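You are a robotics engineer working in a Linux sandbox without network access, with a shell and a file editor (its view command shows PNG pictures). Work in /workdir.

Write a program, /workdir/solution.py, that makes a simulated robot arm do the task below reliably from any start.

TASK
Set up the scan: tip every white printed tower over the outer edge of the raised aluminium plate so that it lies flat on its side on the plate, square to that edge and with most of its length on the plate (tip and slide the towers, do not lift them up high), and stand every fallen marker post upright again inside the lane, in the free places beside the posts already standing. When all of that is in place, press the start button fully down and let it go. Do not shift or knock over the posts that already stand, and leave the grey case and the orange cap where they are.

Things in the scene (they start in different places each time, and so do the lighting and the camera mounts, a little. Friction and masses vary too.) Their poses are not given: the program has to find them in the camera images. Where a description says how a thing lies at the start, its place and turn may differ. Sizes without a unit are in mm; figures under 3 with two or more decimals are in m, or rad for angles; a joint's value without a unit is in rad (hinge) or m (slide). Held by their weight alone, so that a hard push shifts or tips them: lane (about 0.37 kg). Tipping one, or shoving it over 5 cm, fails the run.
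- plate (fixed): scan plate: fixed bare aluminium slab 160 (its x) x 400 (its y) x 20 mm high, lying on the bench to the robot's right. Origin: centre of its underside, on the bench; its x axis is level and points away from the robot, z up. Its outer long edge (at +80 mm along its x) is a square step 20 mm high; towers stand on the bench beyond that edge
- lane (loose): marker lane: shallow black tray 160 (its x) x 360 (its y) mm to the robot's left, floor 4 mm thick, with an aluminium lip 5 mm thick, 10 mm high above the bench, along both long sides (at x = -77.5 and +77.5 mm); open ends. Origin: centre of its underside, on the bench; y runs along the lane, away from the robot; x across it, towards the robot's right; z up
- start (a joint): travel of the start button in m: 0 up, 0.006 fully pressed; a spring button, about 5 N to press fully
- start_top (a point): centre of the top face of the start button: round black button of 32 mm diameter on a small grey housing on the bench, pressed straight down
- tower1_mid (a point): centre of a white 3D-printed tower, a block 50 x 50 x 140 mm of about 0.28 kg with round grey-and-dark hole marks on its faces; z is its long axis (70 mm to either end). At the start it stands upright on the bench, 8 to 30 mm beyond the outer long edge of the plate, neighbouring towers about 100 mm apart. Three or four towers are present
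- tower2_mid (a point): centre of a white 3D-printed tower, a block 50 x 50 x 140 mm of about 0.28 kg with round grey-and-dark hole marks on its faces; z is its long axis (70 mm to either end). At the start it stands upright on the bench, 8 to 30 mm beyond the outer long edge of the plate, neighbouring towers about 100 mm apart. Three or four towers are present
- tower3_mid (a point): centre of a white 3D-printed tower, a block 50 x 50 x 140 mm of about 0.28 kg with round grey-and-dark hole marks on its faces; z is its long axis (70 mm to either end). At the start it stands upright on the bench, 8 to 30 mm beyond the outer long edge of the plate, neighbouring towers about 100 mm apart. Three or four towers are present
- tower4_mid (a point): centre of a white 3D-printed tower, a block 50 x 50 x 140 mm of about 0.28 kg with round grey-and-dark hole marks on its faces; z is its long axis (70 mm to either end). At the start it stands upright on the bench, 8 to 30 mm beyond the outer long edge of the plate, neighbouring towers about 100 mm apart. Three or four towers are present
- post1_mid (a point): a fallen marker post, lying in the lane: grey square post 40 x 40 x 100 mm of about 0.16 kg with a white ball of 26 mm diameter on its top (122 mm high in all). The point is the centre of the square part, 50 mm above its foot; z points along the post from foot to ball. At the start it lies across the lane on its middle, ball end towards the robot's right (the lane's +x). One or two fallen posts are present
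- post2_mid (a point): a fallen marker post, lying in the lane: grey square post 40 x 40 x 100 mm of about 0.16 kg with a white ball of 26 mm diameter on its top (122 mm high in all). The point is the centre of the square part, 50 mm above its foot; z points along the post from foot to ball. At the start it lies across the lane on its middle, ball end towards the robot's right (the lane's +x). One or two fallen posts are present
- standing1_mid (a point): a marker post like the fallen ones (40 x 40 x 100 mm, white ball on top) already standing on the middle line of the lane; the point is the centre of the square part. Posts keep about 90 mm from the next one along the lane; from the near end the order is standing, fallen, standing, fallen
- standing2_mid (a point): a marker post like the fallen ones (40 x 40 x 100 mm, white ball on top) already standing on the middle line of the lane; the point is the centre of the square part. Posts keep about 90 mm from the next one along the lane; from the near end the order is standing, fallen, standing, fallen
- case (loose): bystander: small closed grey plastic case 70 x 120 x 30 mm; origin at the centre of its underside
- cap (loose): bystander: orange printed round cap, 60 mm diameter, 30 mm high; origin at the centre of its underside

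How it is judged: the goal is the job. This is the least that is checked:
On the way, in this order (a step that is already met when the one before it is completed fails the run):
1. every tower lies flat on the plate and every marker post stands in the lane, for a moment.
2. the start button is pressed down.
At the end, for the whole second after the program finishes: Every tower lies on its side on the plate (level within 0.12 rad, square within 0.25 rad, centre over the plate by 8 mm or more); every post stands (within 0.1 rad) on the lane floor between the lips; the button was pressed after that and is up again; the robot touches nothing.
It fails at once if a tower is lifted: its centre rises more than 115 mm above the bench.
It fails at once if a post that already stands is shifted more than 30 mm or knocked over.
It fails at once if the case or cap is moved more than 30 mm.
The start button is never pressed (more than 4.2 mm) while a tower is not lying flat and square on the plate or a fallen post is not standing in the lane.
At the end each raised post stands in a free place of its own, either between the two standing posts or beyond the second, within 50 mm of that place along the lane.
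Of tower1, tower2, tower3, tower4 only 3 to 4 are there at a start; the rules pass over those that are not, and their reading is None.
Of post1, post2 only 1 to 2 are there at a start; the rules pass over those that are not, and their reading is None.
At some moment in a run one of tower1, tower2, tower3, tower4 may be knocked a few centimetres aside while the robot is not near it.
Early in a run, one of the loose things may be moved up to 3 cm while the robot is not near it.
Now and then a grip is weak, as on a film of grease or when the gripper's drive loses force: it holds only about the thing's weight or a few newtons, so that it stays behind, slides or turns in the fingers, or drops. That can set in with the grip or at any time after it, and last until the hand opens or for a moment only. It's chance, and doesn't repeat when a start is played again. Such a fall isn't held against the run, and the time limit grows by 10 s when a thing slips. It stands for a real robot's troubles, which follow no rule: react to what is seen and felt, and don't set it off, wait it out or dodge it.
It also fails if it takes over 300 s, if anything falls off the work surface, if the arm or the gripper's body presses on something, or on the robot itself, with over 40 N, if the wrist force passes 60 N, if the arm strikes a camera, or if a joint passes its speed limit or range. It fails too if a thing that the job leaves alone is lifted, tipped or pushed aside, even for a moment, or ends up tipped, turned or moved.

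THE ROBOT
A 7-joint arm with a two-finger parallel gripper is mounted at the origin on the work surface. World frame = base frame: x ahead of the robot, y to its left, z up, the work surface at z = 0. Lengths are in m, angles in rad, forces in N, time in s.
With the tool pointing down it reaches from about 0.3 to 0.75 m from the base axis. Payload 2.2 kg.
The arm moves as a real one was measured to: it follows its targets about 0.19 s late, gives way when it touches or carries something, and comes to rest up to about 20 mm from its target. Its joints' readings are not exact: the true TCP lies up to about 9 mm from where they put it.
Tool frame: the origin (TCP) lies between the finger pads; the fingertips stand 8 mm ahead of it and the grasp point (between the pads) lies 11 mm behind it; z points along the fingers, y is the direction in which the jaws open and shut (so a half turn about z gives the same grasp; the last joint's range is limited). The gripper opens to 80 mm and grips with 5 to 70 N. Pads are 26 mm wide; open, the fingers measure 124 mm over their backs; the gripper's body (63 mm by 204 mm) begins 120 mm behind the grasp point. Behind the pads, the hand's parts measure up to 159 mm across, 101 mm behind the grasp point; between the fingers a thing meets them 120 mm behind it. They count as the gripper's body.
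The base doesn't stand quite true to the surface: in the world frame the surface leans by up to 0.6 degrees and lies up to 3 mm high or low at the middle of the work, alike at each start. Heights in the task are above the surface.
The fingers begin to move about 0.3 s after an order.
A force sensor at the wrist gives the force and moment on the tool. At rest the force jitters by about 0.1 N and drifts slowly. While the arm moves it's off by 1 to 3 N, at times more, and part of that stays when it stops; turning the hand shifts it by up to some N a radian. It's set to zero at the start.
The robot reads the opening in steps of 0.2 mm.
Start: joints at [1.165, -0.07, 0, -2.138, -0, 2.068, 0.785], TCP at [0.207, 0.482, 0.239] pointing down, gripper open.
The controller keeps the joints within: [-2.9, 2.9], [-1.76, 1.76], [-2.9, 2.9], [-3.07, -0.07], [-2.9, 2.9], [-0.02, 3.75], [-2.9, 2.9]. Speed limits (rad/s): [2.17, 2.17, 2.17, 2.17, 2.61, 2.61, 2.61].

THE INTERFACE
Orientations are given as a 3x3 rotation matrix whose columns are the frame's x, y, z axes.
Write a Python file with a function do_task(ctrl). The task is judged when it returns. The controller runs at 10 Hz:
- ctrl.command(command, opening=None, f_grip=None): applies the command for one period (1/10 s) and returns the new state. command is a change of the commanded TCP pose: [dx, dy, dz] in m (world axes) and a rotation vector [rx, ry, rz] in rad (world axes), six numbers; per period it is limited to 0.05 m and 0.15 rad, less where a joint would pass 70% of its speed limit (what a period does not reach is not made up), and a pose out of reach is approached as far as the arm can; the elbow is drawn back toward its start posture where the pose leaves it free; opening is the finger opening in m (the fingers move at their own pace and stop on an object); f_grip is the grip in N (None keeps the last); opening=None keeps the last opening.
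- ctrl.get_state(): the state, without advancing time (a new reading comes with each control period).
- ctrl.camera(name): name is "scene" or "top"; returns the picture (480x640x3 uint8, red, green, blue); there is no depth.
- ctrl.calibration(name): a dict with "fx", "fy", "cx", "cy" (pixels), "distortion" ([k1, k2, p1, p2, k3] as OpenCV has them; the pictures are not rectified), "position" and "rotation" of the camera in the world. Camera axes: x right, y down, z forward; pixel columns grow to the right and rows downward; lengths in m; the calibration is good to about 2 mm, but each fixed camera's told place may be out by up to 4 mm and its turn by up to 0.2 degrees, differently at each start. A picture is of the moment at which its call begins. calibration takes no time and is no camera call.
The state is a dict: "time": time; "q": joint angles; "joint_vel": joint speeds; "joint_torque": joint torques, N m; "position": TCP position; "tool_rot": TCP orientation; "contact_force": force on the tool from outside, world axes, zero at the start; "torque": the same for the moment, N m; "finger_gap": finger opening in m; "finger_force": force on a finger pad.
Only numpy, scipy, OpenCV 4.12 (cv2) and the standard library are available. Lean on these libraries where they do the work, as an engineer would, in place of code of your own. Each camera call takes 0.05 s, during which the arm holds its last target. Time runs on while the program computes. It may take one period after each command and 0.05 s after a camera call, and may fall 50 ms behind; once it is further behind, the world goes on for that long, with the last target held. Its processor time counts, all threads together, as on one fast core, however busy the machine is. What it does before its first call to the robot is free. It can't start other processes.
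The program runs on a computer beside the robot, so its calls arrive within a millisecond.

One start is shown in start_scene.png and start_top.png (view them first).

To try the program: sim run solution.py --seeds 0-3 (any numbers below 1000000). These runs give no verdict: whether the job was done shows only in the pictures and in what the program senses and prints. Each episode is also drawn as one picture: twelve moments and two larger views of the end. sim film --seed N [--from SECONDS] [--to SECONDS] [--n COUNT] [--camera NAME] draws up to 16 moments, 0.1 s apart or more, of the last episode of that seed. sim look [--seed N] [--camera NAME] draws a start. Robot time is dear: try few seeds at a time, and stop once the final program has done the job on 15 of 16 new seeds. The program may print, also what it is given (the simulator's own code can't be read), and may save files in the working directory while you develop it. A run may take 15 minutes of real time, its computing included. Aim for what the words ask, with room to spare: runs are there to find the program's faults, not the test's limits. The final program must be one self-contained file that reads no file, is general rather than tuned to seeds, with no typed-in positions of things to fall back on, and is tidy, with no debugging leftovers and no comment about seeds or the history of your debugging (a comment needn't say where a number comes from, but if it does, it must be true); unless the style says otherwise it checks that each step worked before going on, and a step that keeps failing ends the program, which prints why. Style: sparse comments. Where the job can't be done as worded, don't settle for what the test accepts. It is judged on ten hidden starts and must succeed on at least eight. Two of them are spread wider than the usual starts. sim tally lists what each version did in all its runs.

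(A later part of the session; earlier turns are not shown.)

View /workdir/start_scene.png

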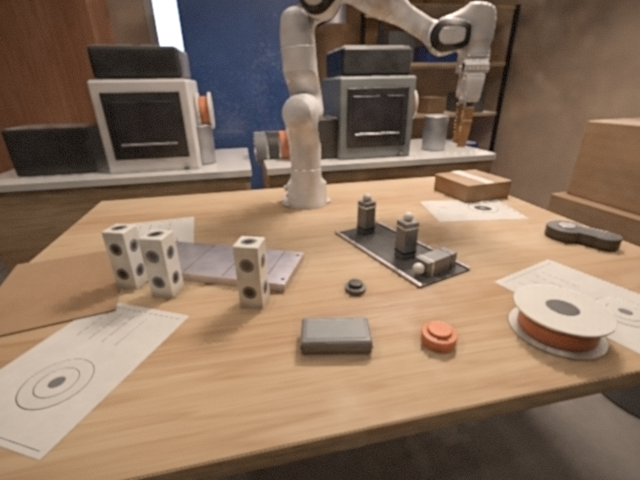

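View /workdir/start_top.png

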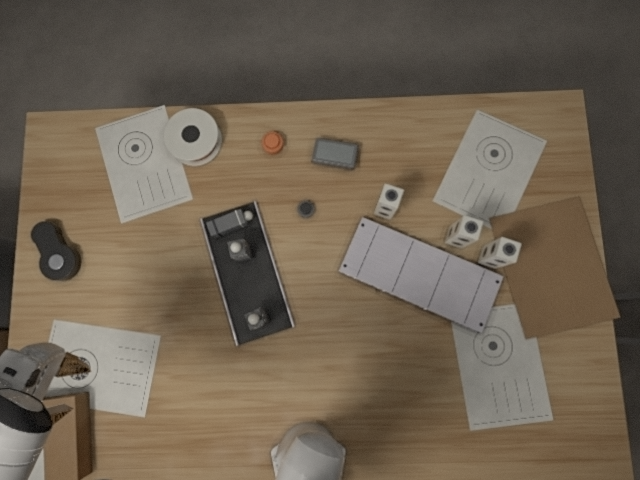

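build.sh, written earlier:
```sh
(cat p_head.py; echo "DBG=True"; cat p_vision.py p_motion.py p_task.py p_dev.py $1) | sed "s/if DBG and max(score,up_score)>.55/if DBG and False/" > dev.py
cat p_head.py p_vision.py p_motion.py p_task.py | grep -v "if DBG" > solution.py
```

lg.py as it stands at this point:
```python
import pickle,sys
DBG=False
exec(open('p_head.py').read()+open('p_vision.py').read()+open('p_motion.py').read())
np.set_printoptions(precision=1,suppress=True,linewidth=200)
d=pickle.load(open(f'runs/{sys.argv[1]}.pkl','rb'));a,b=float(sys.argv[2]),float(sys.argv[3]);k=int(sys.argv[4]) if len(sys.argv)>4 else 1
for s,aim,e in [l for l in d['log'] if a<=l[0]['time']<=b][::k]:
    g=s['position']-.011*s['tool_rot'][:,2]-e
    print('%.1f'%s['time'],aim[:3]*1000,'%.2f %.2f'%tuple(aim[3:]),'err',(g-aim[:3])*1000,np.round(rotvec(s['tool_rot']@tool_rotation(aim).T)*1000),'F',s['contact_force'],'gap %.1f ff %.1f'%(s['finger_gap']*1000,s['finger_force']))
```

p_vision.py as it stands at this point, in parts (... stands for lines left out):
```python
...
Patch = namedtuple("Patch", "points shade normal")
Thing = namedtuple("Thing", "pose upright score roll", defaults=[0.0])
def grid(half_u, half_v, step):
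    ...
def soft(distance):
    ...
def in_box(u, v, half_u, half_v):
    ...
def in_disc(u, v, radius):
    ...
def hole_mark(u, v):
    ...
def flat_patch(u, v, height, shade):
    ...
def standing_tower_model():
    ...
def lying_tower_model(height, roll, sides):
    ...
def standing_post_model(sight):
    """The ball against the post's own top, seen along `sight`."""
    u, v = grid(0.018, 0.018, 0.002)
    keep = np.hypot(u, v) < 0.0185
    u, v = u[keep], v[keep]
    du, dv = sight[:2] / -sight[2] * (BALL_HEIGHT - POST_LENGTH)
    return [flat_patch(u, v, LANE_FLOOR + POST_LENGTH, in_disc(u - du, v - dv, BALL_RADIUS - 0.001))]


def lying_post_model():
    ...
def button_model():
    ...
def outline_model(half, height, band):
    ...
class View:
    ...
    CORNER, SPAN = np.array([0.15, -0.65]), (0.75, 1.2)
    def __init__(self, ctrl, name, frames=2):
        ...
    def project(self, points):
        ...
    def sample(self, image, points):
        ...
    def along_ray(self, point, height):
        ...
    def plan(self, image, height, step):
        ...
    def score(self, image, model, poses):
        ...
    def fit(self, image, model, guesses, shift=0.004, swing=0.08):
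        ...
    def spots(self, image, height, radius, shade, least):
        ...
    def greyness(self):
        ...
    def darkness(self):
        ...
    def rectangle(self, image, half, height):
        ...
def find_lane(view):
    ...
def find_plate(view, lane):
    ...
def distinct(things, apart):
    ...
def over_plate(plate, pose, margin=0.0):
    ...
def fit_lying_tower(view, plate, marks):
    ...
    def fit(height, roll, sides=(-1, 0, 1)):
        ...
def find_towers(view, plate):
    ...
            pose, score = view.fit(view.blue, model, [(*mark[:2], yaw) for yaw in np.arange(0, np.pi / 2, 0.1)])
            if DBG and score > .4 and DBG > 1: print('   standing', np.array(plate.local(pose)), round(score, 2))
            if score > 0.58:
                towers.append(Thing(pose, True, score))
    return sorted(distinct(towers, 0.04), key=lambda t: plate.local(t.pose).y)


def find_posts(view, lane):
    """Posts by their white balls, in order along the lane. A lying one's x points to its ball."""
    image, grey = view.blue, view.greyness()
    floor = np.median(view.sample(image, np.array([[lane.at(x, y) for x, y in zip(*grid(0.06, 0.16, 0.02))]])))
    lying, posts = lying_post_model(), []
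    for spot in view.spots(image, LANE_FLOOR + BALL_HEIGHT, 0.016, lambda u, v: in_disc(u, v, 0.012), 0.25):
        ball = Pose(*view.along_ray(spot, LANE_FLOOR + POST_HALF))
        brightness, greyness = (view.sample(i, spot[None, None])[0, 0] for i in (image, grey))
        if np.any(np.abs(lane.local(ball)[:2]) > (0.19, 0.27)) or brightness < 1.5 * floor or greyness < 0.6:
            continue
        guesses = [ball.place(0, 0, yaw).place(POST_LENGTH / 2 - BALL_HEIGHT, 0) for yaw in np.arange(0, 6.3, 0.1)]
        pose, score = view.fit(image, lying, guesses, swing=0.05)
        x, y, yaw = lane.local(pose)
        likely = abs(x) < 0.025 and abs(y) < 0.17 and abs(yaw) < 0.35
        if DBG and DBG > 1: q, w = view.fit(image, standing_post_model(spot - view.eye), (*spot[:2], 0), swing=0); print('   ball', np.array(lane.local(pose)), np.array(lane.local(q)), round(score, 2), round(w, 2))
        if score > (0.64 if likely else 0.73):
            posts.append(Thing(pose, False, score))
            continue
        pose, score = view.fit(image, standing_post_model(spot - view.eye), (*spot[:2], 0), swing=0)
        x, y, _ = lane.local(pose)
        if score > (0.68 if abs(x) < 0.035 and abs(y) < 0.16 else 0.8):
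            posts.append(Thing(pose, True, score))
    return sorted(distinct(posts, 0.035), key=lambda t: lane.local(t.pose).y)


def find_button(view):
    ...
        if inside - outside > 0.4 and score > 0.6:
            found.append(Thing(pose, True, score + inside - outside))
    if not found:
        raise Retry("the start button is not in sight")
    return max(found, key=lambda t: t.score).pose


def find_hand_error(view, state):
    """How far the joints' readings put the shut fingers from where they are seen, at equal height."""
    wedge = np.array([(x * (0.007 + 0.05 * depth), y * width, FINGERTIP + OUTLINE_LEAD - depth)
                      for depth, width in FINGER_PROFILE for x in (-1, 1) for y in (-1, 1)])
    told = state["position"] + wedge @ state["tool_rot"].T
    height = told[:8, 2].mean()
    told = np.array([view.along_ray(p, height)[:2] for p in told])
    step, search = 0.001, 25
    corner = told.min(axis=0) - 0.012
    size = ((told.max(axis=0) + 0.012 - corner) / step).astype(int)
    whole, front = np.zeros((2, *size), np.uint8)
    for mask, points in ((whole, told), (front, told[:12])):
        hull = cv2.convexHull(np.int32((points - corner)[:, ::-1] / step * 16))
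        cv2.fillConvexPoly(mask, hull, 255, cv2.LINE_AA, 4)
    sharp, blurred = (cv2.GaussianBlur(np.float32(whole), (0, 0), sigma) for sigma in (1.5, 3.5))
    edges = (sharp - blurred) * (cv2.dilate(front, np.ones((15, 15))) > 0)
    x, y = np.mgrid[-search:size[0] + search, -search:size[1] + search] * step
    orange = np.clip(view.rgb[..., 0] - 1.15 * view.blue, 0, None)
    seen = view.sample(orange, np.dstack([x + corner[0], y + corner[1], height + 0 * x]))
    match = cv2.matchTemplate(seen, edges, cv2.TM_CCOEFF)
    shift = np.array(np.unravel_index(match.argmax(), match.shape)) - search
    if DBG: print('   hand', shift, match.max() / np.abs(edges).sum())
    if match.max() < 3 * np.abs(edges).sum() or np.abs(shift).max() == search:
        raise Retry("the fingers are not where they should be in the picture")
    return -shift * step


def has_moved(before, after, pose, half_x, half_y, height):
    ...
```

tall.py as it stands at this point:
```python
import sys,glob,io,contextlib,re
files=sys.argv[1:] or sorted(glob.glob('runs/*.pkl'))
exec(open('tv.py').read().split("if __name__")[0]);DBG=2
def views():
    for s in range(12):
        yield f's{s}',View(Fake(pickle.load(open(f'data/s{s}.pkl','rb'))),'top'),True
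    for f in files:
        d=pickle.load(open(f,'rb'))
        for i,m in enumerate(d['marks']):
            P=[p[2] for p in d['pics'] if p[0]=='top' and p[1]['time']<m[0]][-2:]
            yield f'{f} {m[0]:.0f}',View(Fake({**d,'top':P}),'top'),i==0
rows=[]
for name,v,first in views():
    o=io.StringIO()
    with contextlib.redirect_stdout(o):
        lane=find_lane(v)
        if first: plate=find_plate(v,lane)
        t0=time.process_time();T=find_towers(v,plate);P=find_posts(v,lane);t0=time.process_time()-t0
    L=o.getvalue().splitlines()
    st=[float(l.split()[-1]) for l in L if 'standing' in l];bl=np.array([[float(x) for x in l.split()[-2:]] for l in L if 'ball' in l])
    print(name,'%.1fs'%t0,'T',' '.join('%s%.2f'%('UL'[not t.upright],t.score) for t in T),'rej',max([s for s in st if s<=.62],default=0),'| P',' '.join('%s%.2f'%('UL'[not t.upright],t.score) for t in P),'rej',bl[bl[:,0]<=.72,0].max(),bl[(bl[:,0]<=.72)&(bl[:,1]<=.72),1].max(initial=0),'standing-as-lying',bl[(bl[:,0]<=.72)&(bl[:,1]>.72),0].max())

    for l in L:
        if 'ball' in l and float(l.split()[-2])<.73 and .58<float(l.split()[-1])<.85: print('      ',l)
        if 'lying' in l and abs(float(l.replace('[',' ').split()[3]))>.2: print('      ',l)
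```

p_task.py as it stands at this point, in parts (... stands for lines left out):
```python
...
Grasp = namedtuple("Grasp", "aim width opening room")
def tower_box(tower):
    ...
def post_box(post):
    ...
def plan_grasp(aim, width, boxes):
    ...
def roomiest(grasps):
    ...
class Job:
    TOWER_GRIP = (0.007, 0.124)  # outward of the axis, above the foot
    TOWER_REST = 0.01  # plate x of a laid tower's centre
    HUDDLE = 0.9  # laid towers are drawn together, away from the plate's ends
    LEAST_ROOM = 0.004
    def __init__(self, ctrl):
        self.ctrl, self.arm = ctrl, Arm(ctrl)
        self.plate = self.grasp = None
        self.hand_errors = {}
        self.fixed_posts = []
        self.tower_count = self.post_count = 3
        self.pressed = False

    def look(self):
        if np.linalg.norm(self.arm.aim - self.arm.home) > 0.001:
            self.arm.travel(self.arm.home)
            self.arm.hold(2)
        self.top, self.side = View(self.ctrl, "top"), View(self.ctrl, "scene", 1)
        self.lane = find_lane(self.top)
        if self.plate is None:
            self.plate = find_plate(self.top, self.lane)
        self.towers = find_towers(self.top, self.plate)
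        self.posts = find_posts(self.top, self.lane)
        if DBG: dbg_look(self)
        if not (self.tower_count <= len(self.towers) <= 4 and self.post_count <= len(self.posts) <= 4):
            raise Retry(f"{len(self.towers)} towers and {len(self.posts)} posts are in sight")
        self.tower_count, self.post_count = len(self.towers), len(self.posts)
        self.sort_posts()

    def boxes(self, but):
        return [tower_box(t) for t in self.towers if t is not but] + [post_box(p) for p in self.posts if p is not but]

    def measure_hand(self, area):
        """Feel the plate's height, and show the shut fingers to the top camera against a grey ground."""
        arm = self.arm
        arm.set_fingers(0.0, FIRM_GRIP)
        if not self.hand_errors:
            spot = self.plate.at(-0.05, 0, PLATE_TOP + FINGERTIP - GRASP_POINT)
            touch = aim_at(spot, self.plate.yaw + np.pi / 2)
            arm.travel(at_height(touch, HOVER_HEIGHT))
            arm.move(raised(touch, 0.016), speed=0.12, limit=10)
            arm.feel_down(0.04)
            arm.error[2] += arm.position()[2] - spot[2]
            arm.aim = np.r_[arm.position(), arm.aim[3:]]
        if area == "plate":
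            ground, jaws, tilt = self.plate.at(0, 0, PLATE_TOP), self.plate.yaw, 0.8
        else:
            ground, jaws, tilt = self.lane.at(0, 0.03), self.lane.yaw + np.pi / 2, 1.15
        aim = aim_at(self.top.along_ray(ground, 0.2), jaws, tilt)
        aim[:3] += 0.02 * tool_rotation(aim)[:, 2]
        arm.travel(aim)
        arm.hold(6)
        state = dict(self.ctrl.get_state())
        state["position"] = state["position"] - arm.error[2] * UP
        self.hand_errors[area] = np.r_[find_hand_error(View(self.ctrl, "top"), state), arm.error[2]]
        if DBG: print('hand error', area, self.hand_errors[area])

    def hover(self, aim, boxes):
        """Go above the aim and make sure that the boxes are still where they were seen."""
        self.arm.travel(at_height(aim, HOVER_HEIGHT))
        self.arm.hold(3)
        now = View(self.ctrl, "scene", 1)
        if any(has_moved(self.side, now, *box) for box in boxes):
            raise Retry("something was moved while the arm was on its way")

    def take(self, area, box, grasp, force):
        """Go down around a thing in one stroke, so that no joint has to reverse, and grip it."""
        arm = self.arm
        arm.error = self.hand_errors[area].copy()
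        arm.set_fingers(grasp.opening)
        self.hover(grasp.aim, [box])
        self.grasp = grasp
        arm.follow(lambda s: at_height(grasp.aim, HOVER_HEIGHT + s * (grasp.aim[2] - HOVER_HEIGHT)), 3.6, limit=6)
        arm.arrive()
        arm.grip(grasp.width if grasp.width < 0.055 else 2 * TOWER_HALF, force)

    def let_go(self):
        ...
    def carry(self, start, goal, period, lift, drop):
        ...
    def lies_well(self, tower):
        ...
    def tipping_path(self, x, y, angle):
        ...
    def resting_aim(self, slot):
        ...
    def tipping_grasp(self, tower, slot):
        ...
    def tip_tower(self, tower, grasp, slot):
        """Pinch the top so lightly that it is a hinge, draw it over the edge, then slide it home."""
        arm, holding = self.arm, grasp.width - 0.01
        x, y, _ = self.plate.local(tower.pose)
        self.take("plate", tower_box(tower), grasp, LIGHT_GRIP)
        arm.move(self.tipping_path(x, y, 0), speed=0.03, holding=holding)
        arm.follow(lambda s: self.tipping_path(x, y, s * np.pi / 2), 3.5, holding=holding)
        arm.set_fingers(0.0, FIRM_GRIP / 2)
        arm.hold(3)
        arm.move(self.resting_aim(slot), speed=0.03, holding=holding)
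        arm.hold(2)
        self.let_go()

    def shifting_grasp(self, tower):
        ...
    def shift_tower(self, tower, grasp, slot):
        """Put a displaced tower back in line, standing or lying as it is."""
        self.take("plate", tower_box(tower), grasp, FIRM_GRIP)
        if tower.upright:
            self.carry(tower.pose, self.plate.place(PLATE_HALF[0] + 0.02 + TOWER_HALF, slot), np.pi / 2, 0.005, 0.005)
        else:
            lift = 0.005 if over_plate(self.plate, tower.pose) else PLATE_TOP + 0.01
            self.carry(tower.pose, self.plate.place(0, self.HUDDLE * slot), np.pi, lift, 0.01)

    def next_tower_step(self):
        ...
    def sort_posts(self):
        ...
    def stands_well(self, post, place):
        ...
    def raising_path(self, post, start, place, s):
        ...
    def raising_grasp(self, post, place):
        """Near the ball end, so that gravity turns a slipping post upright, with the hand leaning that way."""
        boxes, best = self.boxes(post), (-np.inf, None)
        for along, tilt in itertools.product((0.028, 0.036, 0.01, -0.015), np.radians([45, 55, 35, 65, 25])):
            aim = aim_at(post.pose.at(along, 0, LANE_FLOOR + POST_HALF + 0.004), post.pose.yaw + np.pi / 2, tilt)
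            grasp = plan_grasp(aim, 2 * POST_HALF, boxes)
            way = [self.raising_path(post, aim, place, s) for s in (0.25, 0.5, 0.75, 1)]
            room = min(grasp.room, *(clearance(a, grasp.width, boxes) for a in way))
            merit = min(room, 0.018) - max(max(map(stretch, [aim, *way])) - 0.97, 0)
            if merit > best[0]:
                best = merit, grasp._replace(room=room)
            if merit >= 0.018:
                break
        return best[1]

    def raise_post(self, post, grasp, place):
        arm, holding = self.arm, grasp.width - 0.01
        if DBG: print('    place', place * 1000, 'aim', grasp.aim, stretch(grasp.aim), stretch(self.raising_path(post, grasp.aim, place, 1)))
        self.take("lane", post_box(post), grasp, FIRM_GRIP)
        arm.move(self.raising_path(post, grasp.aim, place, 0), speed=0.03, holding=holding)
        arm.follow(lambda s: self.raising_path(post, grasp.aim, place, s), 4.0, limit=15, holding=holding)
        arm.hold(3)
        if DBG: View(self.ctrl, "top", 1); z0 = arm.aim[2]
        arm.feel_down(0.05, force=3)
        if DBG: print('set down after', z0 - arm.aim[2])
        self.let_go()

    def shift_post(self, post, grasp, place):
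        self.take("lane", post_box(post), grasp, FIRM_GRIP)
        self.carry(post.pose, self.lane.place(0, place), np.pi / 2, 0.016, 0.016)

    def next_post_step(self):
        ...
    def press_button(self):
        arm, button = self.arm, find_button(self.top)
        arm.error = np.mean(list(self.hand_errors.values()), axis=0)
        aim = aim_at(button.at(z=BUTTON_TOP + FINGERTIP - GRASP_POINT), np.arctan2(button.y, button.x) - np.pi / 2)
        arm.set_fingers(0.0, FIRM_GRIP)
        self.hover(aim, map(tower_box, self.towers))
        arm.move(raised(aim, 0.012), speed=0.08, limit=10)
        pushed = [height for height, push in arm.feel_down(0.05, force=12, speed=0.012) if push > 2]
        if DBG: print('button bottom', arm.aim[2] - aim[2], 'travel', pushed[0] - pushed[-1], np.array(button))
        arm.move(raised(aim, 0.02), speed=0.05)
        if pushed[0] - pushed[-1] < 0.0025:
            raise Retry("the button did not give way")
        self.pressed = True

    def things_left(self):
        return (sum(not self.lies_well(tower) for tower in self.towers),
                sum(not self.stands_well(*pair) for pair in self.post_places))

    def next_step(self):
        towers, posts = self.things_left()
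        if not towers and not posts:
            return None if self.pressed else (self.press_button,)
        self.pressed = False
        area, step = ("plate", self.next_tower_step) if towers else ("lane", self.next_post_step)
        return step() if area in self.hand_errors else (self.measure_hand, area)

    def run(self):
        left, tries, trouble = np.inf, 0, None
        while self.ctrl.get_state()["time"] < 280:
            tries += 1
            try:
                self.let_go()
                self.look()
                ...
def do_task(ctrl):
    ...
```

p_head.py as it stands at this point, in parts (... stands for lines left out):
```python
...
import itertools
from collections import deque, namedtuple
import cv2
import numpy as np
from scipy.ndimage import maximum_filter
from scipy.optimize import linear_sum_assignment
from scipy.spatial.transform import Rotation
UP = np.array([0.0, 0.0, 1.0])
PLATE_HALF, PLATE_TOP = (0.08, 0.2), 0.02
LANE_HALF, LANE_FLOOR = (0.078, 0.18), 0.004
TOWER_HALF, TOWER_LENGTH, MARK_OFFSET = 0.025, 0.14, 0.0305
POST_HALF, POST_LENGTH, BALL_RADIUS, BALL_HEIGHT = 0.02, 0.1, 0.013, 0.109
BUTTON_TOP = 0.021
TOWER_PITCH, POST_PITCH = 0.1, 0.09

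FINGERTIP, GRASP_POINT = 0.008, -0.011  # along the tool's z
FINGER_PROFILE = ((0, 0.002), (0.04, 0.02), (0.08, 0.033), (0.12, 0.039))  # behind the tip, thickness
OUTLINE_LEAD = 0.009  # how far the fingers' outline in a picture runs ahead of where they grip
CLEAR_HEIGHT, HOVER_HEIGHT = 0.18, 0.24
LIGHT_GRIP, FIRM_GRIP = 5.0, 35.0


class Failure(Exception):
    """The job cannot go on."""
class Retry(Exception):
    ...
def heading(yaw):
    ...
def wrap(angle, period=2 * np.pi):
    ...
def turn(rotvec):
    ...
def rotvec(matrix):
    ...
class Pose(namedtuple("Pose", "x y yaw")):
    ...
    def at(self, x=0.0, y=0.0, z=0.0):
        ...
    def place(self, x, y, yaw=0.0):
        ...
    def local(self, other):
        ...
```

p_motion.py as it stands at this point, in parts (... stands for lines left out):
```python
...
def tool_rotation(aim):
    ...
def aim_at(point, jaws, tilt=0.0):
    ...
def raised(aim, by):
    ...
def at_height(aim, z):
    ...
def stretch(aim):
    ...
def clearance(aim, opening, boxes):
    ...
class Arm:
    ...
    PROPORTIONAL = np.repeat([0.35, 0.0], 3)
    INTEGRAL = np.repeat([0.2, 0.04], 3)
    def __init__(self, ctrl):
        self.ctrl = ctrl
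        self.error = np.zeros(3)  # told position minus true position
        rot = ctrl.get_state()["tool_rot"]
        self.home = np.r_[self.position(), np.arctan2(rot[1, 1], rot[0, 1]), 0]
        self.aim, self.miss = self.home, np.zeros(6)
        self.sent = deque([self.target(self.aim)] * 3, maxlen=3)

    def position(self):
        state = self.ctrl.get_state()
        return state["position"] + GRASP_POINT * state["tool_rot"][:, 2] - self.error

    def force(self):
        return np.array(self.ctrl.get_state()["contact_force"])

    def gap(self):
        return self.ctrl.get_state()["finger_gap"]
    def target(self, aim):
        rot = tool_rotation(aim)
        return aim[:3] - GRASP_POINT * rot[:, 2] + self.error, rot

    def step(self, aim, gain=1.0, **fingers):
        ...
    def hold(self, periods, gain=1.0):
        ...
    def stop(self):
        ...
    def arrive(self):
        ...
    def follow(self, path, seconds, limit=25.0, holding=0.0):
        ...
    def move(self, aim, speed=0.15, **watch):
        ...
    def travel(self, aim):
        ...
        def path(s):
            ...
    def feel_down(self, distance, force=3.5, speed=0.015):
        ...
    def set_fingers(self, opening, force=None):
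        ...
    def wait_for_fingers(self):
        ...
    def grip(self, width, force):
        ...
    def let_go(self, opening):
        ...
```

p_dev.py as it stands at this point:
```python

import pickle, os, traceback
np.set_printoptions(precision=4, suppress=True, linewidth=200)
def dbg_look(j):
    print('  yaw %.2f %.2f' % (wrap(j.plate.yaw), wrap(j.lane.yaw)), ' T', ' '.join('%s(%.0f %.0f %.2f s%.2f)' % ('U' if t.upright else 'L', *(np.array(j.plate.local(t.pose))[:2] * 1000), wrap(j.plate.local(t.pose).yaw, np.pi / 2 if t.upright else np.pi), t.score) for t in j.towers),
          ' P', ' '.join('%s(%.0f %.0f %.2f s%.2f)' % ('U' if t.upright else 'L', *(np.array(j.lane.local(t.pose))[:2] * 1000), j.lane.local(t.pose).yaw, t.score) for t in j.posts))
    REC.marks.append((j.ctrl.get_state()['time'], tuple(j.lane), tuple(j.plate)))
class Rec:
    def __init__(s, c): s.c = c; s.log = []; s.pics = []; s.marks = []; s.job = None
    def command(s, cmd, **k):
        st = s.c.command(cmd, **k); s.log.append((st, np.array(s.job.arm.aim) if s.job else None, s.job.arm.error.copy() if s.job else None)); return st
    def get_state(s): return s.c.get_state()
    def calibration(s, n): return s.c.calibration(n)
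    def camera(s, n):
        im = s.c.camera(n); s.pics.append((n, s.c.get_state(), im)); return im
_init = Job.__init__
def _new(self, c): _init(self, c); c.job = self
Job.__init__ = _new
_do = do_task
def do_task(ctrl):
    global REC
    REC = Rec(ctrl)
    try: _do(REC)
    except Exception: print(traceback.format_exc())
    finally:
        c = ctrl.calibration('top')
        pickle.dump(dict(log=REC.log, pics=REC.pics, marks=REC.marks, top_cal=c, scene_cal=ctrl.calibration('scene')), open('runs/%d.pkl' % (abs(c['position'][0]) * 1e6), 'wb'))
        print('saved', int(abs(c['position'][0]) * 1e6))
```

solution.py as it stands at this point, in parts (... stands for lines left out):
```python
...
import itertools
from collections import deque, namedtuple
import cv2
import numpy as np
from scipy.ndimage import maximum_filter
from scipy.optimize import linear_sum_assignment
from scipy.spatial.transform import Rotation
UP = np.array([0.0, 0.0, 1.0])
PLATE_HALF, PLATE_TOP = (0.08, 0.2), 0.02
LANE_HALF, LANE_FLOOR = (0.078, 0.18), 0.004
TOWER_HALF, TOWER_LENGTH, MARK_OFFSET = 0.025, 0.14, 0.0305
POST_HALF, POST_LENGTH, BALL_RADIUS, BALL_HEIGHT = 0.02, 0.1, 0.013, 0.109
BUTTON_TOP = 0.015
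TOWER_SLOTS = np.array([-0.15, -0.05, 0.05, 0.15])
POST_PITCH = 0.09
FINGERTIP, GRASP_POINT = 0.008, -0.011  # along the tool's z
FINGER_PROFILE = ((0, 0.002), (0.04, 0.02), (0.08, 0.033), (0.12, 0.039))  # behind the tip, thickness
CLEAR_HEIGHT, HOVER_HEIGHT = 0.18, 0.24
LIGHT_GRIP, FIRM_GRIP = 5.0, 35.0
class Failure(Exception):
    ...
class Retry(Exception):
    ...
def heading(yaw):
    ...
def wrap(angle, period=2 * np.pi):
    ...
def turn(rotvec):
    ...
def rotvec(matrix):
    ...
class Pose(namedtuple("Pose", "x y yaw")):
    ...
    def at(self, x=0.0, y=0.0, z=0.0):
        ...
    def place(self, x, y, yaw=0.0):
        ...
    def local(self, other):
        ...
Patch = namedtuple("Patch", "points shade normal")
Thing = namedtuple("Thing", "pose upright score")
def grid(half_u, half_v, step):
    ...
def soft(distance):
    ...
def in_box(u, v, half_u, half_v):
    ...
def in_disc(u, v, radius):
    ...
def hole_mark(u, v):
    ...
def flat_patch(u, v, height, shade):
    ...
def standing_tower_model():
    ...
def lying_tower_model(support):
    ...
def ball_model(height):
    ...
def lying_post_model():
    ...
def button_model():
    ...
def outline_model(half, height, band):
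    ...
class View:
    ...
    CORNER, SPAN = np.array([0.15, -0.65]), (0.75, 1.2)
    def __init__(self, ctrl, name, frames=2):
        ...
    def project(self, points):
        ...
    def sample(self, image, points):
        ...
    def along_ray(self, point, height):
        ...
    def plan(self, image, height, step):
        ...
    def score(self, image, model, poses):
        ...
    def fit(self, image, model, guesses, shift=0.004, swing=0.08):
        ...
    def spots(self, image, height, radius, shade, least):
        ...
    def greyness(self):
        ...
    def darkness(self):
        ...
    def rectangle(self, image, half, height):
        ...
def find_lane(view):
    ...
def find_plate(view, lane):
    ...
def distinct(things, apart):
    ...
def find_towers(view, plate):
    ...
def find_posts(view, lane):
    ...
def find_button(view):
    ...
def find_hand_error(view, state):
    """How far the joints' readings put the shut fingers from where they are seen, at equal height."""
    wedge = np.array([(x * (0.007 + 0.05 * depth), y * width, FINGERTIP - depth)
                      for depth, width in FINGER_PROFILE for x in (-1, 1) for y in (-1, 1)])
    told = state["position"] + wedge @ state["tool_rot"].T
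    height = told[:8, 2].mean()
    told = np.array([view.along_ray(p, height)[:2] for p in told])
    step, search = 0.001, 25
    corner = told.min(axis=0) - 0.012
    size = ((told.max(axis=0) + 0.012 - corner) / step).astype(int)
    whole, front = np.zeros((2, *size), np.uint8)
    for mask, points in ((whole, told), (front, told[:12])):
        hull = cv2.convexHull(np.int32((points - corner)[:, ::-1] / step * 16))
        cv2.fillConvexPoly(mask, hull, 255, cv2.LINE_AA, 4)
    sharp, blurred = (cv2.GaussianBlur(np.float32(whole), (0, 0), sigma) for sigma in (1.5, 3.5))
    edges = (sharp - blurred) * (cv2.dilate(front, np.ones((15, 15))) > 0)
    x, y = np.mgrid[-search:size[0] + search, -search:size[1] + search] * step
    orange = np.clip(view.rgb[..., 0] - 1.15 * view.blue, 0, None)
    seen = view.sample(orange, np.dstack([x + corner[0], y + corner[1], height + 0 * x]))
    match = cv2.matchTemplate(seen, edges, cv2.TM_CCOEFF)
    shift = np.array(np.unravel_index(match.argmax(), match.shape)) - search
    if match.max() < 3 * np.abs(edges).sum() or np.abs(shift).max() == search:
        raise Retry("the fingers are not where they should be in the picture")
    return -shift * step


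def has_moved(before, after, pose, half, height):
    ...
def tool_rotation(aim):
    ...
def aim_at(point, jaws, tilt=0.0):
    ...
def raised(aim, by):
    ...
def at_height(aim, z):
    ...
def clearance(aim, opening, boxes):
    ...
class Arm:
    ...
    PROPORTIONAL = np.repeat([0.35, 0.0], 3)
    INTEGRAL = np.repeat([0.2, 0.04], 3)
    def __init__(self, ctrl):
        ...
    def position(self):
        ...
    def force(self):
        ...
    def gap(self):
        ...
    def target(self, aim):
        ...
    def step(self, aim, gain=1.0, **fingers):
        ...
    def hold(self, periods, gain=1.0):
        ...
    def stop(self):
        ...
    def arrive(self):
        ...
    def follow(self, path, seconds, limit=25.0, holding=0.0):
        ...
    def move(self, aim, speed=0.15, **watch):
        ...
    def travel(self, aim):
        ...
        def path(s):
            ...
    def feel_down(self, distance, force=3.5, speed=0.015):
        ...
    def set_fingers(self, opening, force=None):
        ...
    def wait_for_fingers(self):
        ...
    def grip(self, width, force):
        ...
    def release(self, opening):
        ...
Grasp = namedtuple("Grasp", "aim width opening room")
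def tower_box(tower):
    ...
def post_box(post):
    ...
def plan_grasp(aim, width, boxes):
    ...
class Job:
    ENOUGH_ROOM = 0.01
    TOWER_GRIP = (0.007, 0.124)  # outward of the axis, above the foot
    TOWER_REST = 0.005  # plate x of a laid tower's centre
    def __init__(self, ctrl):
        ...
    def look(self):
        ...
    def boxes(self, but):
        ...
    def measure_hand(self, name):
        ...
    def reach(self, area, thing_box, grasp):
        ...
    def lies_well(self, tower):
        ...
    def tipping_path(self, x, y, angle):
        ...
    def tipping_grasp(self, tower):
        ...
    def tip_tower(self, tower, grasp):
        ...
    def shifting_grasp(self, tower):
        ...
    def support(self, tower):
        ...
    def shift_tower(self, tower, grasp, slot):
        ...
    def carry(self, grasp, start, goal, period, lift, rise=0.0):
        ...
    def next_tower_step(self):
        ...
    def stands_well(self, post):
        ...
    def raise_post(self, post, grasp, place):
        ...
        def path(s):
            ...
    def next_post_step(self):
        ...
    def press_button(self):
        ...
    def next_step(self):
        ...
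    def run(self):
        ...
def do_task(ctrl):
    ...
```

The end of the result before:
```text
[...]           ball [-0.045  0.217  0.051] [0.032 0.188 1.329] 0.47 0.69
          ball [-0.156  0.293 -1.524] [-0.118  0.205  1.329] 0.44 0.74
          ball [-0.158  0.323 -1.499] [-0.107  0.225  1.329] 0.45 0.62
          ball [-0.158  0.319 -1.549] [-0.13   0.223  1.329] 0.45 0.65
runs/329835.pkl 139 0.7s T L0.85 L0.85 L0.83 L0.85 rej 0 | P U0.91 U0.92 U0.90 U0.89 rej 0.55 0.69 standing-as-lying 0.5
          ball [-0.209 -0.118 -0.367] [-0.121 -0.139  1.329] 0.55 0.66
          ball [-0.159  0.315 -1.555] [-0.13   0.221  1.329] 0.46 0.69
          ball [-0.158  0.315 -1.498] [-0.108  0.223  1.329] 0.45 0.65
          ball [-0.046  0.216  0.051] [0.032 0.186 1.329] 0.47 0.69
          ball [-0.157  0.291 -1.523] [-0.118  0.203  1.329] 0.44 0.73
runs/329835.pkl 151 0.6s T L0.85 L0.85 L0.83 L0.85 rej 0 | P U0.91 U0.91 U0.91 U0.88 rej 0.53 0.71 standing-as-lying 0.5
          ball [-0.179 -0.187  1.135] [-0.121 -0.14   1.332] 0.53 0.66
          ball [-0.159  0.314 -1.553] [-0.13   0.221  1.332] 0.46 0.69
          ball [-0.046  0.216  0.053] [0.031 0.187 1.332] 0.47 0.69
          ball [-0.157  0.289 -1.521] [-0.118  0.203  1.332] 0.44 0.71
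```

```bash
cd /workdir; python3 - <<'E'
s=open('p_vision.py').read()
a=s.index("        pose, score = view.fit(image, standing_post_model(spot - view.eye), (*spot[:2], 0), swing=0)\n        x, y, _");b=s.index("    return sorted(distinct(posts")
s=s[:a]+'''        model = standing_post_model(spot - view.eye)
        pose, score = view.fit(image, model, (*spot[:2], 0), swing=0)
        seen = view.sample(image, pose.at() + model[0].points[None])[0]
        contrast = np.median(seen[model[0].shade == 1]) / np.percentile(seen[model[0].shade == 0], 85)
        if DBG and DBG > 1 and score > .6: CON.append((score, contrast))
        if score > 0.74 and contrast > 1.15:
            posts.append(Thing(pose, True, score))
'''+s[b:]
s=s.replace("BALL_RADIUS - 0.001))]\n\n\ndef lying_post","BALL_RADIUS - 0.001))]\n\n\ndef lying_post")
open('p_vision.py','w').write(s)
s=open('tall.py').read()
s=s[:s.index("\n    for l in L:\n        if 'ball' in l and")]
s=s.replace("rows=[]","CON=[]")+"\nC=np.array(CON);print('true',np.sort(C[C[:,0]>.8,1])[:12],'false',C[C[:,0]<=.8][np.argsort(-C[C[:,0]<=.8,1])][:12].T)\n"
open('tall.py','w').write(s)
E
python3 tall.py | tail -3
```

```text
runs/329835.pkl 151 0.6s T L0.85 L0.85 L0.83 L0.85 rej 0 | P U0.91 U0.91 U0.91 U0.88 rej 0.53 0.71 standing-as-lying 0.5
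true [1.449 1.46  1.467 1.472 1.473 1.474 1.475 1.478 1.487 1.489 1.49  1.491] false [[0.736 0.736 0.727 0.728 0.662 0.663 0.631 0.635 0.681 0.625 0.649 0.65 ]
 [1.395 1.391 1.379 1.371 1.286 1.262 1.242 1.238 1.232 1.226 1.221 1.217]]
```

```bash
cd /workdir; python3 - <<'E'
s=open('p_vision.py').read()
s=s.replace("if score > 0.74 and contrast > 1.15:","if score > 0.75 and contrast > 1.25:")
s=s.replace("def find_posts(view, lane):","def find_posts(view, lane, expected=4):")
s=s.replace("""    return sorted(distinct(posts, 0.035), key=lambda t: lane.local(t.pose).y)""","""    posts = distinct(posts, 0.035)
    fallen = [p for p in posts if not p.upright][:2]
    standing = [p for p in posts if p.upright][:max(2, expected - len(fallen))]
    return sorted(fallen + standing, key=lambda p: lane.local(p.pose).y)""")
open('p_vision.py','w').write(s)
s=open('p_task.py').read()
s=s.replace("find_posts(self.top, self.lane)","find_posts(self.top, self.lane, self.post_count)")
open('p_task.py','w').write(s)
E
sh build.sh; sim run dev.py --seeds 1,9 2>&1 | grep -v "moved \[0 0\] 0.[89]\|^ *\[\]$"
```

```text
seed 1: ran (124.34 s, 4.69 s of it while the program computed)
  peaks (forces smoothed over 0.04 s; joint_speed as a share of its limit): {'wrist_N': 14.36, 'joint_speed': 0.72}
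  printed:
      yaw -0.35 -1.26  T U(121 -146 0.00 s0.82) U(117 -50 -0.09 s0.82) U(132 153 -0.07 s0.80)  P U(-8 -124 1.26 s0.95) L(-8 -45 -0.10 s0.94) U(1 54 1.26 s0.96) L(0 140 -0.05 s0.91)
      0.8 s: measure hand
       hand [-1  8] 14.015177
    hand error plate [ 0.001  -0.008   0.0028]
      yaw -0.35 -1.26  T U(121 -146 0.00 s0.81) U(117 -50 -0.10 s0.81) U(132 153 -0.07 s0.79)  P U(-8 -124 1.26 s0.95) L(-8 -45 -0.10 s0.94) U(1 54 1.26 s0.97) L(0 140 -0.05 s0.91)
     12.8 s: tip tower
         [array([0.126, 0.076])]
      yaw -0.35 -1.26  T U(121 -146 0.00 s0.81) U(117 -50 -0.10 s0.81) L(0 134 -0.01 s0.85)  P U(-8 -124 1.26 s0.95) L(-8 -45 -0.10 s0.94) U(2 54 1.26 s0.97) L(0 140 -0.05 s0.91)
     31.1 s: tip tower
         [array([0.023, 0.073])]
      yaw -0.35 -1.26  T U(121 -146 0.00 s0.82) L(-49 2 -0.07 s0.91) L(0 134 -0.01 s0.84)  P U(-8 -124 1.26 s0.96) L(-8 -45 -0.10 s0.94) U(1 54 1.26 s0.97) L(-0 139 -0.04 s0.92)
     49.8 s: tip tower
         [array([0.135, 0.076])]
      yaw -0.35 -1.26  T L(1 -133 -0.03 s0.86) L(-49 2 -0.07 s0.90) L(0 134 -0.01 s0.84)  P U(-8 -124 1.26 s0.96) L(-8 -45 -0.10 s0.94) U(1 54 1.26 s0.97) L(-0 139 -0.04 s0.92)
     69.0 s: measure hand
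       hand [-1 10] 11.413812
    hand error lane [ 0.001  -0.01    0.0028]
      yaw -0.35 -1.26  T L(1 -133 -0.02 s0.87) L(-49 2 -0.07 s0.91) L(0 134 -0.01 s0.84)  P U(-8 -124 1.26 s0.95) L(-8 -45 -0.10 s0.94) U(2 54 1.26 s0.97) L(1 139 -0.04 s0.92)
     74.9 s: raise post
         [array([0.018, 0.058])]
        place -35.074220757115846 aim [0.4607 0.1713 0.028  0.2181 0.9599] 0.6217358418010959 0.6483243179180019
    set down after 0.011928052079055673
      yaw -0.35 -1.26  T L(1 -133 -0.02 s0.85) L(-49 2 -0.07 s0.90) L(0 134 -0.01 s0.86)  P U(-8 -124 1.26 s0.95) U(13 -49 1.26 s0.96) U(2 54 1.26 s0.97) L(0 140 -0.05 s0.92)
     92.9 s: raise post
         [array([0.018, 0.066])]
        place 143.5955713885535 aim [0.6408 0.2213 0.028  0.2681 0.7854] 0.8554400749521507 0.898777866611926
    set down after 0.011955544414384622
      yaw -0.35 -1.26  T L(1 -133 -0.02 s0.84) L(-49 2 -0.06 s0.90) L(0 134 -0.01 s0.84)  P U(-7 -133 1.26 s0.96) U(13 -58 1.26 s0.96) U(1 45 1.26 s0.96) U(9 124 1.26 s0.96)
    111.3 s: press button
       button [0.711 0.061 0.   ] 0.9 0.98734784 0.0
    button bottom -0.006176745710420879 travel 0.0058190688050887215 [0.7105 0.0615 0.    ]
      yaw -0.35 -1.26  T L(1 -133 -0.02 s0.85) L(-49 2 -0.07 s0.90) L(0 134 -0.01 s0.85)  P U(-7 -133 1.26 s0.95) U(13 -58 1.26 s0.96) U(2 45 1.26 s0.97) U(10 125 1.26 s0.96)
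    done: the towers lie on the plate, the posts stand, start was pressed
    saved 306891
seed 9: ran (162.49 s, 7.84 s of it while the program computed)
  peaks (forces smoothed over 0.04 s; joint_speed as a share of its limit): {'wrist_N': 14.45, 'joint_speed': 0.71}
  printed:
      yaw -0.40 -1.11  T U(116 -145 0.04 s0.80) U(120 -46 0.02 s0.78) U(120 55 0.10 s0.79) U(131 156 0.04 s0.81)  P U(5 -140 1.11 s0.94) L(-8 -47 -0.06 s0.92) U(-4 46 1.11 s0.91) L(-5 126 -0.07 s0.88)
      1.1 s: measure hand
       hand [7 4] 13.231615
    hand error plate [-0.007  -0.004   0.0032]
      yaw -0.40 -1.11  T U(116 -145 0.06 s0.79) U(120 -46 0.03 s0.78) U(120 55 0.12 s0.79) U(131 156 0.04 s0.80)  P U(5 -141 1.11 s0.92) L(-8 -48 -0.07 s0.92) U(-3 46 1.11 s0.91) L(-5 125 -0.08 s0.88)
     13.6 s: tip tower
         [array([0.027, 0.076])]
      yaw -0.40 -1.11  T U(116 -145 0.06 s0.80) U(120 -46 0.03 s0.78) U(120 55 0.14 s0.79) L(-1 133 -0.02 s0.82)  P U(6 -140 1.11 s0.92) L(-7 -47 -0.06 s0.92) U(-3 47 1.11 s0.90) L(-4 126 -0.08 s0.88)
     32.3 s: tip tower
         [array([0.027, 0.076])]
      yaw -0.40 -1.12  T U(115 -146 0.06 s0.75) L(1 -45 -0.02 s0.83) U(120 55 0.12 s0.81) L(-66 157 -0.06 s0.83)  P U(5 -141 1.12 s0.92) L(-8 -47 -0.06 s0.92) U(-4 47 1.12 s0.90) L(-5 126 -0.07 s0.88)
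     51.5 s: tip tower
         [array([0.074, 0.076])]
      yaw -0.40 -1.11  T U(115 -146 0.06 s0.75) L(1 -45 -0.01 s0.83) L(2 44 -0.02 s0.83) L(-66 157 -0.06 s0.82)  P U(5 -140 1.11 s0.92) L(-8 -47 -0.06 s0.91) U(-4 47 1.11 s0.90) L(-5 126 -0.08 s0.88)
     70.2 s: tip tower
         [array([0.069, 0.076])]
      yaw -0.40 -1.12  T L(4 -133 -0.02 s0.84) L(1 -45 -0.01 s0.82) L(2 44 -0.02 s0.84) L(-66 157 -0.06 s0.82)  P U(6 -140 1.12 s0.92) L(-8 -47 -0.07 s0.92) U(-4 47 1.12 s0.90) L(-5 126 -0.07 s0.88)
     89.7 s: shift tower
         [array([0.042, 0.076])]
      yaw -0.40 -1.11  T L(4 -133 -0.02 s0.84) L(1 -45 -0.01 s0.82) L(2 44 -0.02 s0.83) L(-2 135 -0.01 s0.82)  P U(5 -141 1.11 s0.92) L(-8 -47 -0.06 s0.92) U(-4 47 1.11 s0.90) L(-5 126 -0.08 s0.88)
    106.2 s: measure hand
       hand [6 6] 10.888124
    hand error lane [-0.006  -0.006   0.0032]
      yaw -0.40 -1.12  T L(4 -133 -0.02 s0.84) L(1 -45 -0.01 s0.82) L(2 44 -0.03 s0.83) L(-2 135 -0.01 s0.82)  P U(5 -141 1.12 s0.93) L(-8 -47 -0.06 s0.92) U(-4 47 1.12 s0.90) L(-5 126 -0.07 s0.88)
    112.3 s: raise post
         [array([0.018, 0.066])]
        place -46.85374114254519 aim [0.51   0.1875 0.028  0.3931 0.7854] 0.7103377054759616 0.6743969288638155
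    set down after 0.013513244545998185
      yaw -0.40 -1.11  T L(4 -133 -0.02 s0.84) L(1 -45 -0.01 s0.83) L(2 44 -0.03 s0.83) L(-2 135 -0.01 s0.82)  P U(5 -141 1.11 s0.92) U(13 -58 1.11 s0.92) U(-4 46 1.11 s0.90) L(-5 126 -0.08 s0.88)
    131.0 s: raise post
         [array([0.017, 0.065])]
        place 136.4838591449629 aim [0.6693 0.2535 0.028  0.3806 0.9599] 0.9522854898297402 0.9059554537108518
    set down after 0.011694748959626106
      yaw -0.40 -1.11  T L(4 -133 -0.02 s0.84) L(1 -45 -0.01 s0.82) L(2 44 -0.03 s0.83) L(-2 135 -0.01 s0.82)  P U(5 -141 1.11 s0.92) U(14 -57 1.11 s0.92) U(-3 47 1.11 s0.90) U(9 129 1.11 s0.92)
    149.2 s: press button
       button [0.701 0.033 0.   ] 0.86 0.887605 0.0
    button bottom -0.006419660748666643 travel 0.004950424068634697 [0.7015 0.0335 0.    ]
      yaw -0.40 -1.11  T L(4 -133 -0.02 s0.84) L(1 -45 -0.01 s0.82) L(2 44 -0.03 s0.83) L(-2 135 -0.01 s0.82)  P U(5 -141 1.11 s0.93) U(13 -58 1.11 s0.92) U(-3 46 1.11 s0.91) U(9 129 1.11 s0.93)
    done: the towers lie on the plate, the posts stand, start was pressed
    saved 314957
seed 1 drawn, picture: /workdir/pics/film_23_1.png
seed 9 drawn, picture: /workdir/pics/film_23_9.png
2 run
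```

```bash
cd /workdir; python3 - <<'E'
s=open('p_head.py').read()
s=''.join(l for l in s.splitlines(True) if not l.startswith('OUTLINE_LEAD'))
open('p_head.py','w').write(s)
s=open('p_vision.py').read()
s=s.replace("FINGERTIP + OUTLINE_LEAD - depth","FINGERTIP - depth")
s=s.replace("def find_hand_error(view, state):","def find_hand_error(view, position, rotation):").replace('told = state["position"] + wedge @ state["tool_rot"].T','told = position + wedge @ rotation.T')
open('p_vision.py','w').write(s)
s=open('p_motion.py').read()
s=s.replace("""        self.error = np.zeros(3)  # told position minus true position
""","""        self.offset, self.twist = np.zeros(3), 0.0
""")
s=s.replace("""    def position(self):
        state = self.ctrl.get_state()
        return state["position"] + GRASP_POINT * state["tool_rot"][:, 2] - self.error
""","""    def error(self, rot):
        \"\"\"Told minus true position: an offset, and a part across the fingers that grows as they lean.\"\"\"
        return self.offset + self.twist * np.cross(UP, rot[:, 2])

    def position(self):
        state = self.ctrl.get_state()
        return state["position"] + GRASP_POINT * state["tool_rot"][:, 2] - self.error(state["tool_rot"])
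""").replace("rot[:, 2] + self.error, rot","rot[:, 2] + self.error(rot), rot")
open('p_motion.py','w').write(s)
s=open('p_task.py').read()
a=s.index("    def measure_hand");b=s.index("    def hover(")
s=s[:a]+'''    def show_fingers(self, ground, jaws, tilt):
        aim = aim_at(self.top.along_ray(ground, 0.21), jaws, tilt)
        aim[:3] += 0.03 * tool_rotation(aim)[:, 2]
        self.arm.travel(aim)
        self.arm.hold(6)
        state = self.ctrl.get_state()
        return View(self.ctrl, "top"), np.array(state["position"]), np.array(state["tool_rot"])

    def measure_hand(self):
        """Show the shut fingers to the top camera against grey, leaning either way, and feel the plate's height."""
        arm = self.arm
        arm.set_fingers(0.0, FIRM_GRIP)
        shots = [self.show_fingers(self.lane.at(0, 0.03), self.lane.yaw + np.pi / 2, -0.8),
                 self.show_fingers(self.plate.at(0, 0, PLATE_TOP), self.plate.yaw, 0.8)]
        touch = aim_at(self.plate.at(-0.04, 0, PLATE_TOP + FINGERTIP - GRASP_POINT), self.plate.yaw + np.pi / 2)
        arm.travel(at_height(touch, CLEAR_HEIGHT + 0.02))
        arm.move(raised(touch, 0.016), speed=0.12, limit=10)
        arm.feel_down(0.04)
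        high = arm.aim[2] - touch[2]
        arm.travel(arm.home)
        if abs(high) > 0.014:
            raise Retry("the plate is not felt at its height")
        errors = [find_hand_error(view, position - high * UP, rot) for view, position, rot in shots]
        # The last unknown takes up the outline's length, which says little about where the fingers grip.
        terms = [np.column_stack([np.eye(2), np.cross(UP, rot[:, 2])[:2], rot[:2, 2]]) for _, _, rot in shots]
        x, y, arm.twist, _ = np.linalg.solve(np.vstack(terms), np.concatenate(errors))
        arm.offset, self.measured = np.array([x, y, high]), True
        if DBG: print('hand error', arm.offset, arm.twist, _)

'''+s[b:]
s=s.replace("self.hand_errors = {}","self.measured = False").replace("def take(self, area, box","def take(self, box").replace("        arm.error = self.hand_errors[area].copy()\n","").replace('self.take("plate", ','self.take(').replace('self.take("lane", ','self.take(')
s=s.replace("        arm.error = np.mean(list(self.hand_errors.values()), axis=0)\n","")
a=s.index("    def next_step(");b=s.index("    def run(")
s=s[:a]+'''    def next_step(self):
        towers, posts = self.things_left()
        if not self.measured:
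            return (self.measure_hand,)
        if not towers and not posts:
            return None if self.pressed else (self.press_button,)
        self.pressed = False
        return self.next_tower_step() if towers else self.next_post_step()

'''+s[b:]
s=s.replace("LANE_FLOOR + POST_HALF + 0.004","LANE_FLOOR + POST_HALF + 0.001")
s=s.replace("""        if np.linalg.norm(self.arm.aim - self.arm.home) > 0.001:
            self.arm.travel(self.arm.home)
            self.arm.hold(2)
""","""        if np.linalg.norm(self.arm.aim - self.arm.home) > 0.001:
            self.arm.travel(self.arm.home)
        self.arm.hold(2)
""")
open('p_task.py','w').write(s)
s=open('p_dev.py').read()
s=s.replace("s.job.arm.error.copy()","s.job.arm.error(st['tool_rot'])")
s=s.replace("'%s(%.0f %.0f %.2f s%.2f)' % ('U' if t.upright else 'L', *(np.array(j.plate","'%s(%.0f %.0f %.2f s%.2f)' % ('U' if t.upright else 'L' + ('r%.2f' % t.roll if t.roll else ''), *(np.array(j.plate")
open('p_dev.py','w').write(s)
E
cat > f1.py <<'E'
# fault injection: leave a tower leaning on the plate's end, crowd a standing one, drop posts half way
_tip=Job.tip_tower;_raise=Job.raise_post;N={'tip':0,'raise':0}
def tip_tower(self,tower,grasp,slot):
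    N['tip']+=1
    if N['tip']==2:
        t=max(self.towers,key=lambda t:self.plate.local(t.pose).y);print('  FAULT lean')
        self.take(tower_box(t),self.shifting_grasp(t),FIRM_GRIP);a=self.arm
        a.move(raised(a.aim,.004),speed=.03);a.move(np.r_[self.plate.at(0,.213,a.aim[2]-.002),a.aim[3:]],speed=.04);a.hold(5)
        a.set_fingers(.08);a.hold(10);self.let_go()
    elif N['tip']==3:
        print('  FAULT crowd');x,y,_=self.plate.local(tower.pose)
        ys=[self.plate.local(t.pose).y for t in self.towers if t.upright and t is not tower]
        g=plan_grasp(aim_at(tower.pose.at(z=.124),tower.pose.yaw+wrap(self.plate.yaw-tower.pose.yaw,np.pi/2)*0+ (self.plate.yaw-tower.pose.yaw-wrap(self.plate.yaw-tower.pose.yaw,np.pi/2))),.05,self.boxes(tower))
        self.take(tower_box(tower),g,FIRM_GRIP);self.carry(tower.pose,self.plate.place(.15,max(ys)+.064,.3),np.pi/2,.005,.005)
    else:_tip(self,tower,grasp,slot)
def raise_post(self,post,grasp,place):
    N['raise']+=1
    if N['raise'] not in DROP:return _raise(self,post,grasp,place)
    k=DROP[N['raise']];print('  FAULT drop',k);a=self.arm
    self.take(post_box(post),grasp,FIRM_GRIP);a.move(self.raising_path(post,grasp.aim,place,0),speed=.03)
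    a.follow(lambda s:self.raising_path(post,grasp.aim,place,s*k),3);a.hold(3);self.let_go()
DROP={1:.68,3:.4}
Job.tip_tower=tip_tower;Job.raise_post=raise_post
E
sh build.sh f1.py; sim run dev.py --seeds 5 2>&1 | grep -v "moved \[0 0\] 0.[89]\|^ *\[\]$"
```

```text
seed 5: ran (241.9 s, 9.2 s of it while the program computed)
  peaks (forces smoothed over 0.04 s; joint_speed as a share of its limit): {'wrist_N': 14.21, 'joint_speed': 0.73}
  printed:
      yaw -0.53 -1.36  T U(122 -145 0.11 s0.81) U(122 -48 -0.15 s0.80) U(125 49 -0.15 s0.83) U(127 155 0.12 s0.83)  P U(6 -137 1.36 s0.95) L(2 -42 0.04 s0.92) U(-2 47 1.36 s0.94) L(-3 135 -0.01 s0.91)
      1.1 s: measure hand
       hand [-8 -4] 8.880922
       hand [1 9] 13.720597
    hand error [ 0.006  -0.0042  0.003 ] 0.004779548633256384 -0.010694856587340028
      yaw -0.53 -1.36  T U(122 -145 0.11 s0.80) U(122 -48 -0.15 s0.80) U(125 49 -0.15 s0.83) U(127 155 0.12 s0.84)  P U(6 -137 1.36 s0.95) L(2 -42 0.04 s0.92) U(-2 47 1.36 s0.94) L(-3 135 -0.01 s0.91)
     16.0 s: tip tower
         [array([0.033, 0.076])]
      yaw -0.53 -1.36  T U(122 -145 0.11 s0.80) U(122 -48 -0.15 s0.80) U(125 49 -0.15 s0.84) L(8 134 -0.03 s0.86)  P U(6 -138 1.36 s0.96) L(2 -42 0.04 s0.91) U(-3 47 1.36 s0.93) L(-3 134 -0.01 s0.91)
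     34.6 s: tip tower
         [array([0.025, 0.075])]
      FAULT lean
      yaw -0.53 -1.36  T U(122 -145 0.11 s0.80) U(122 -48 -0.15 s0.80) U(125 49 -0.15 s0.84) L(1 255 -0.02 s0.76)  P U(6 -138 1.36 s0.95) L(2 -42 0.04 s0.92) U(-3 46 1.36 s0.94) L(-3 134 -0.01 s0.91)
     51.6 s: tip tower
         [array([0.025, 0.075])]
      FAULT crowd
      yaw -0.53 -1.36  T U(122 -145 0.11 s0.80) U(122 -49 -0.16 s0.79) U(151 19 0.25 s0.80) L(33 228 -0.01 s0.76)  P U(6 -137 1.36 s0.96) L(2 -42 0.04 s0.92) U(-3 47 1.36 s0.94) L(-3 135 -0.01 s0.91)
     67.6 s: tip tower
         [array([0.019, 0.069])]
      yaw -0.53 -1.36  T L(10 -131 -0.01 s0.86) U(122 -49 -0.16 s0.80) U(151 19 0.25 s0.80) L(33 228 -0.01 s0.76)  P U(6 -137 1.36 s0.96) L(2 -42 0.04 s0.92) U(-2 47 1.36 s0.94) L(-3 135 -0.01 s0.91)
     87.5 s: shift tower
         [array([0.108, 0.076])]
      yaw -0.53 -1.36  T L(10 -131 -0.01 s0.86) U(122 -49 -0.16 s0.81) U(151 19 0.25 s0.80) L(-2 134 -0.03 s0.86)  P U(6 -137 1.36 s0.96) L(2 -42 0.04 s0.91) U(-3 47 1.36 s0.94) L(-3 135 -0.01 s0.91)
    106.0 s: shift tower
         [array([0.017, 0.067])]
      yaw -0.53 -1.36  T L(10 -131 -0.01 s0.86) U(122 -49 -0.16 s0.81) U(121 51 0.03 s0.82) L(-2 134 -0.03 s0.86)  P U(6 -137 1.36 s0.96) L(2 -42 0.04 s0.92) U(-3 47 1.36 s0.93) L(-3 135 -0.01 s0.91)
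    121.7 s: tip tower
         [array([0.026, 0.076])]
      yaw -0.53 -1.36  T L(10 -131 -0.01 s0.86) U(122 -48 -0.13 s0.81) L(12 45 -0.02 s0.85) L(-2 134 -0.03 s0.86)  P U(5 -137 1.36 s0.95) L(1 -42 0.04 s0.91) U(-3 47 1.36 s0.93) L(-4 135 -0.01 s0.91)
    140.4 s: tip tower
         [array([0.056, 0.076])]
      yaw -0.53 -1.36  T L(10 -131 -0.02 s0.86) L(8 -43 -0.02 s0.86) L(12 45 -0.02 s0.85) L(-2 134 -0.03 s0.86)  P U(6 -137 1.36 s0.96) L(2 -42 0.04 s0.91) U(-3 47 1.36 s0.94) L(-3 135 -0.01 s0.91)
    159.6 s: raise post
         [array([0.019, 0.066])]
      FAULT drop 0.68
      yaw -0.53 -1.36  T L(10 -132 -0.02 s0.86) L(8 -43 -0.02 s0.86) L(12 45 -0.02 s0.86) L(-2 134 -0.03 s0.86)  P U(6 -137 1.36 s0.96) L(56 -50 -0.04 s0.81) U(-3 47 1.36 s0.94) L(-3 135 -0.01 s0.91)
    174.9 s: raise post
         [array([0.023, 0.066])]
        place -44.98740906597799 aim [0.4596 0.1634 0.025  0.1616 0.7854] 0.5797768072545294 0.7331719840524288
    set down after 0.02010904758277396
      yaw -0.53 -1.36  T L(10 -131 -0.02 s0.86) L(8 -43 -0.02 s0.86) L(12 45 -0.02 s0.85) L(-2 134 -0.03 s0.86)  P U(5 -137 1.36 s0.96) U(10 -50 1.36 s0.94) U(-3 47 1.36 s0.94) L(-4 135 -0.01 s0.91)
    194.1 s: raise post
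         [array([0.018, 0.066])]
      FAULT drop 0.4
      yaw -0.53 -1.36  T L(10 -131 -0.02 s0.86) L(8 -43 -0.02 s0.86) L(12 45 -0.02 s0.85) L(-2 135 -0.02 s0.86)  P U(5 -137 1.36 s0.96) U(10 -51 1.36 s0.94) U(-3 47 1.36 s0.94) L(14 138 0.10 s0.84)
    210.2 s: raise post
         [array([0.018, 0.066])]
        place 136.71047559929184 aim [0.6401 0.243  0.025  0.3056 1.1345] 0.9134078893789401 0.8901455447562162
    set down after 0.009467661544106665
      yaw -0.53 -1.36  T L(10 -131 -0.02 s0.86) L(9 -43 -0.01 s0.86) L(12 45 -0.02 s0.85) L(-2 134 -0.03 s0.86)  P U(4 -140 1.36 s0.95) U(10 -53 1.36 s0.94) U(-3 44 1.36 s0.94) U(12 132 1.36 s0.94)
    228.5 s: press button
       button [0.64  0.051 0.   ] 0.87 0.96107495 0.0
    button bottom -0.007694588712247853 travel 0.007729217907410685 [0.6405 0.0515 0.    ]
      yaw -0.53 -1.36  T L(10 -131 -0.02 s0.86) L(8 -43 -0.02 s0.86) L(12 45 -0.02 s0.85) L(-2 135 -0.03 s0.86)  P U(5 -140 1.36 s0.96) U(10 -53 1.36 s0.94) U(-3 44 1.36 s0.94) U(12 132 1.36 s0.94)
    done: the towers lie on the plate, the posts stand, start was pressed
    saved 315794
seed 5 drawn, picture: /workdir/pics/film_24_5.png
1 run
```

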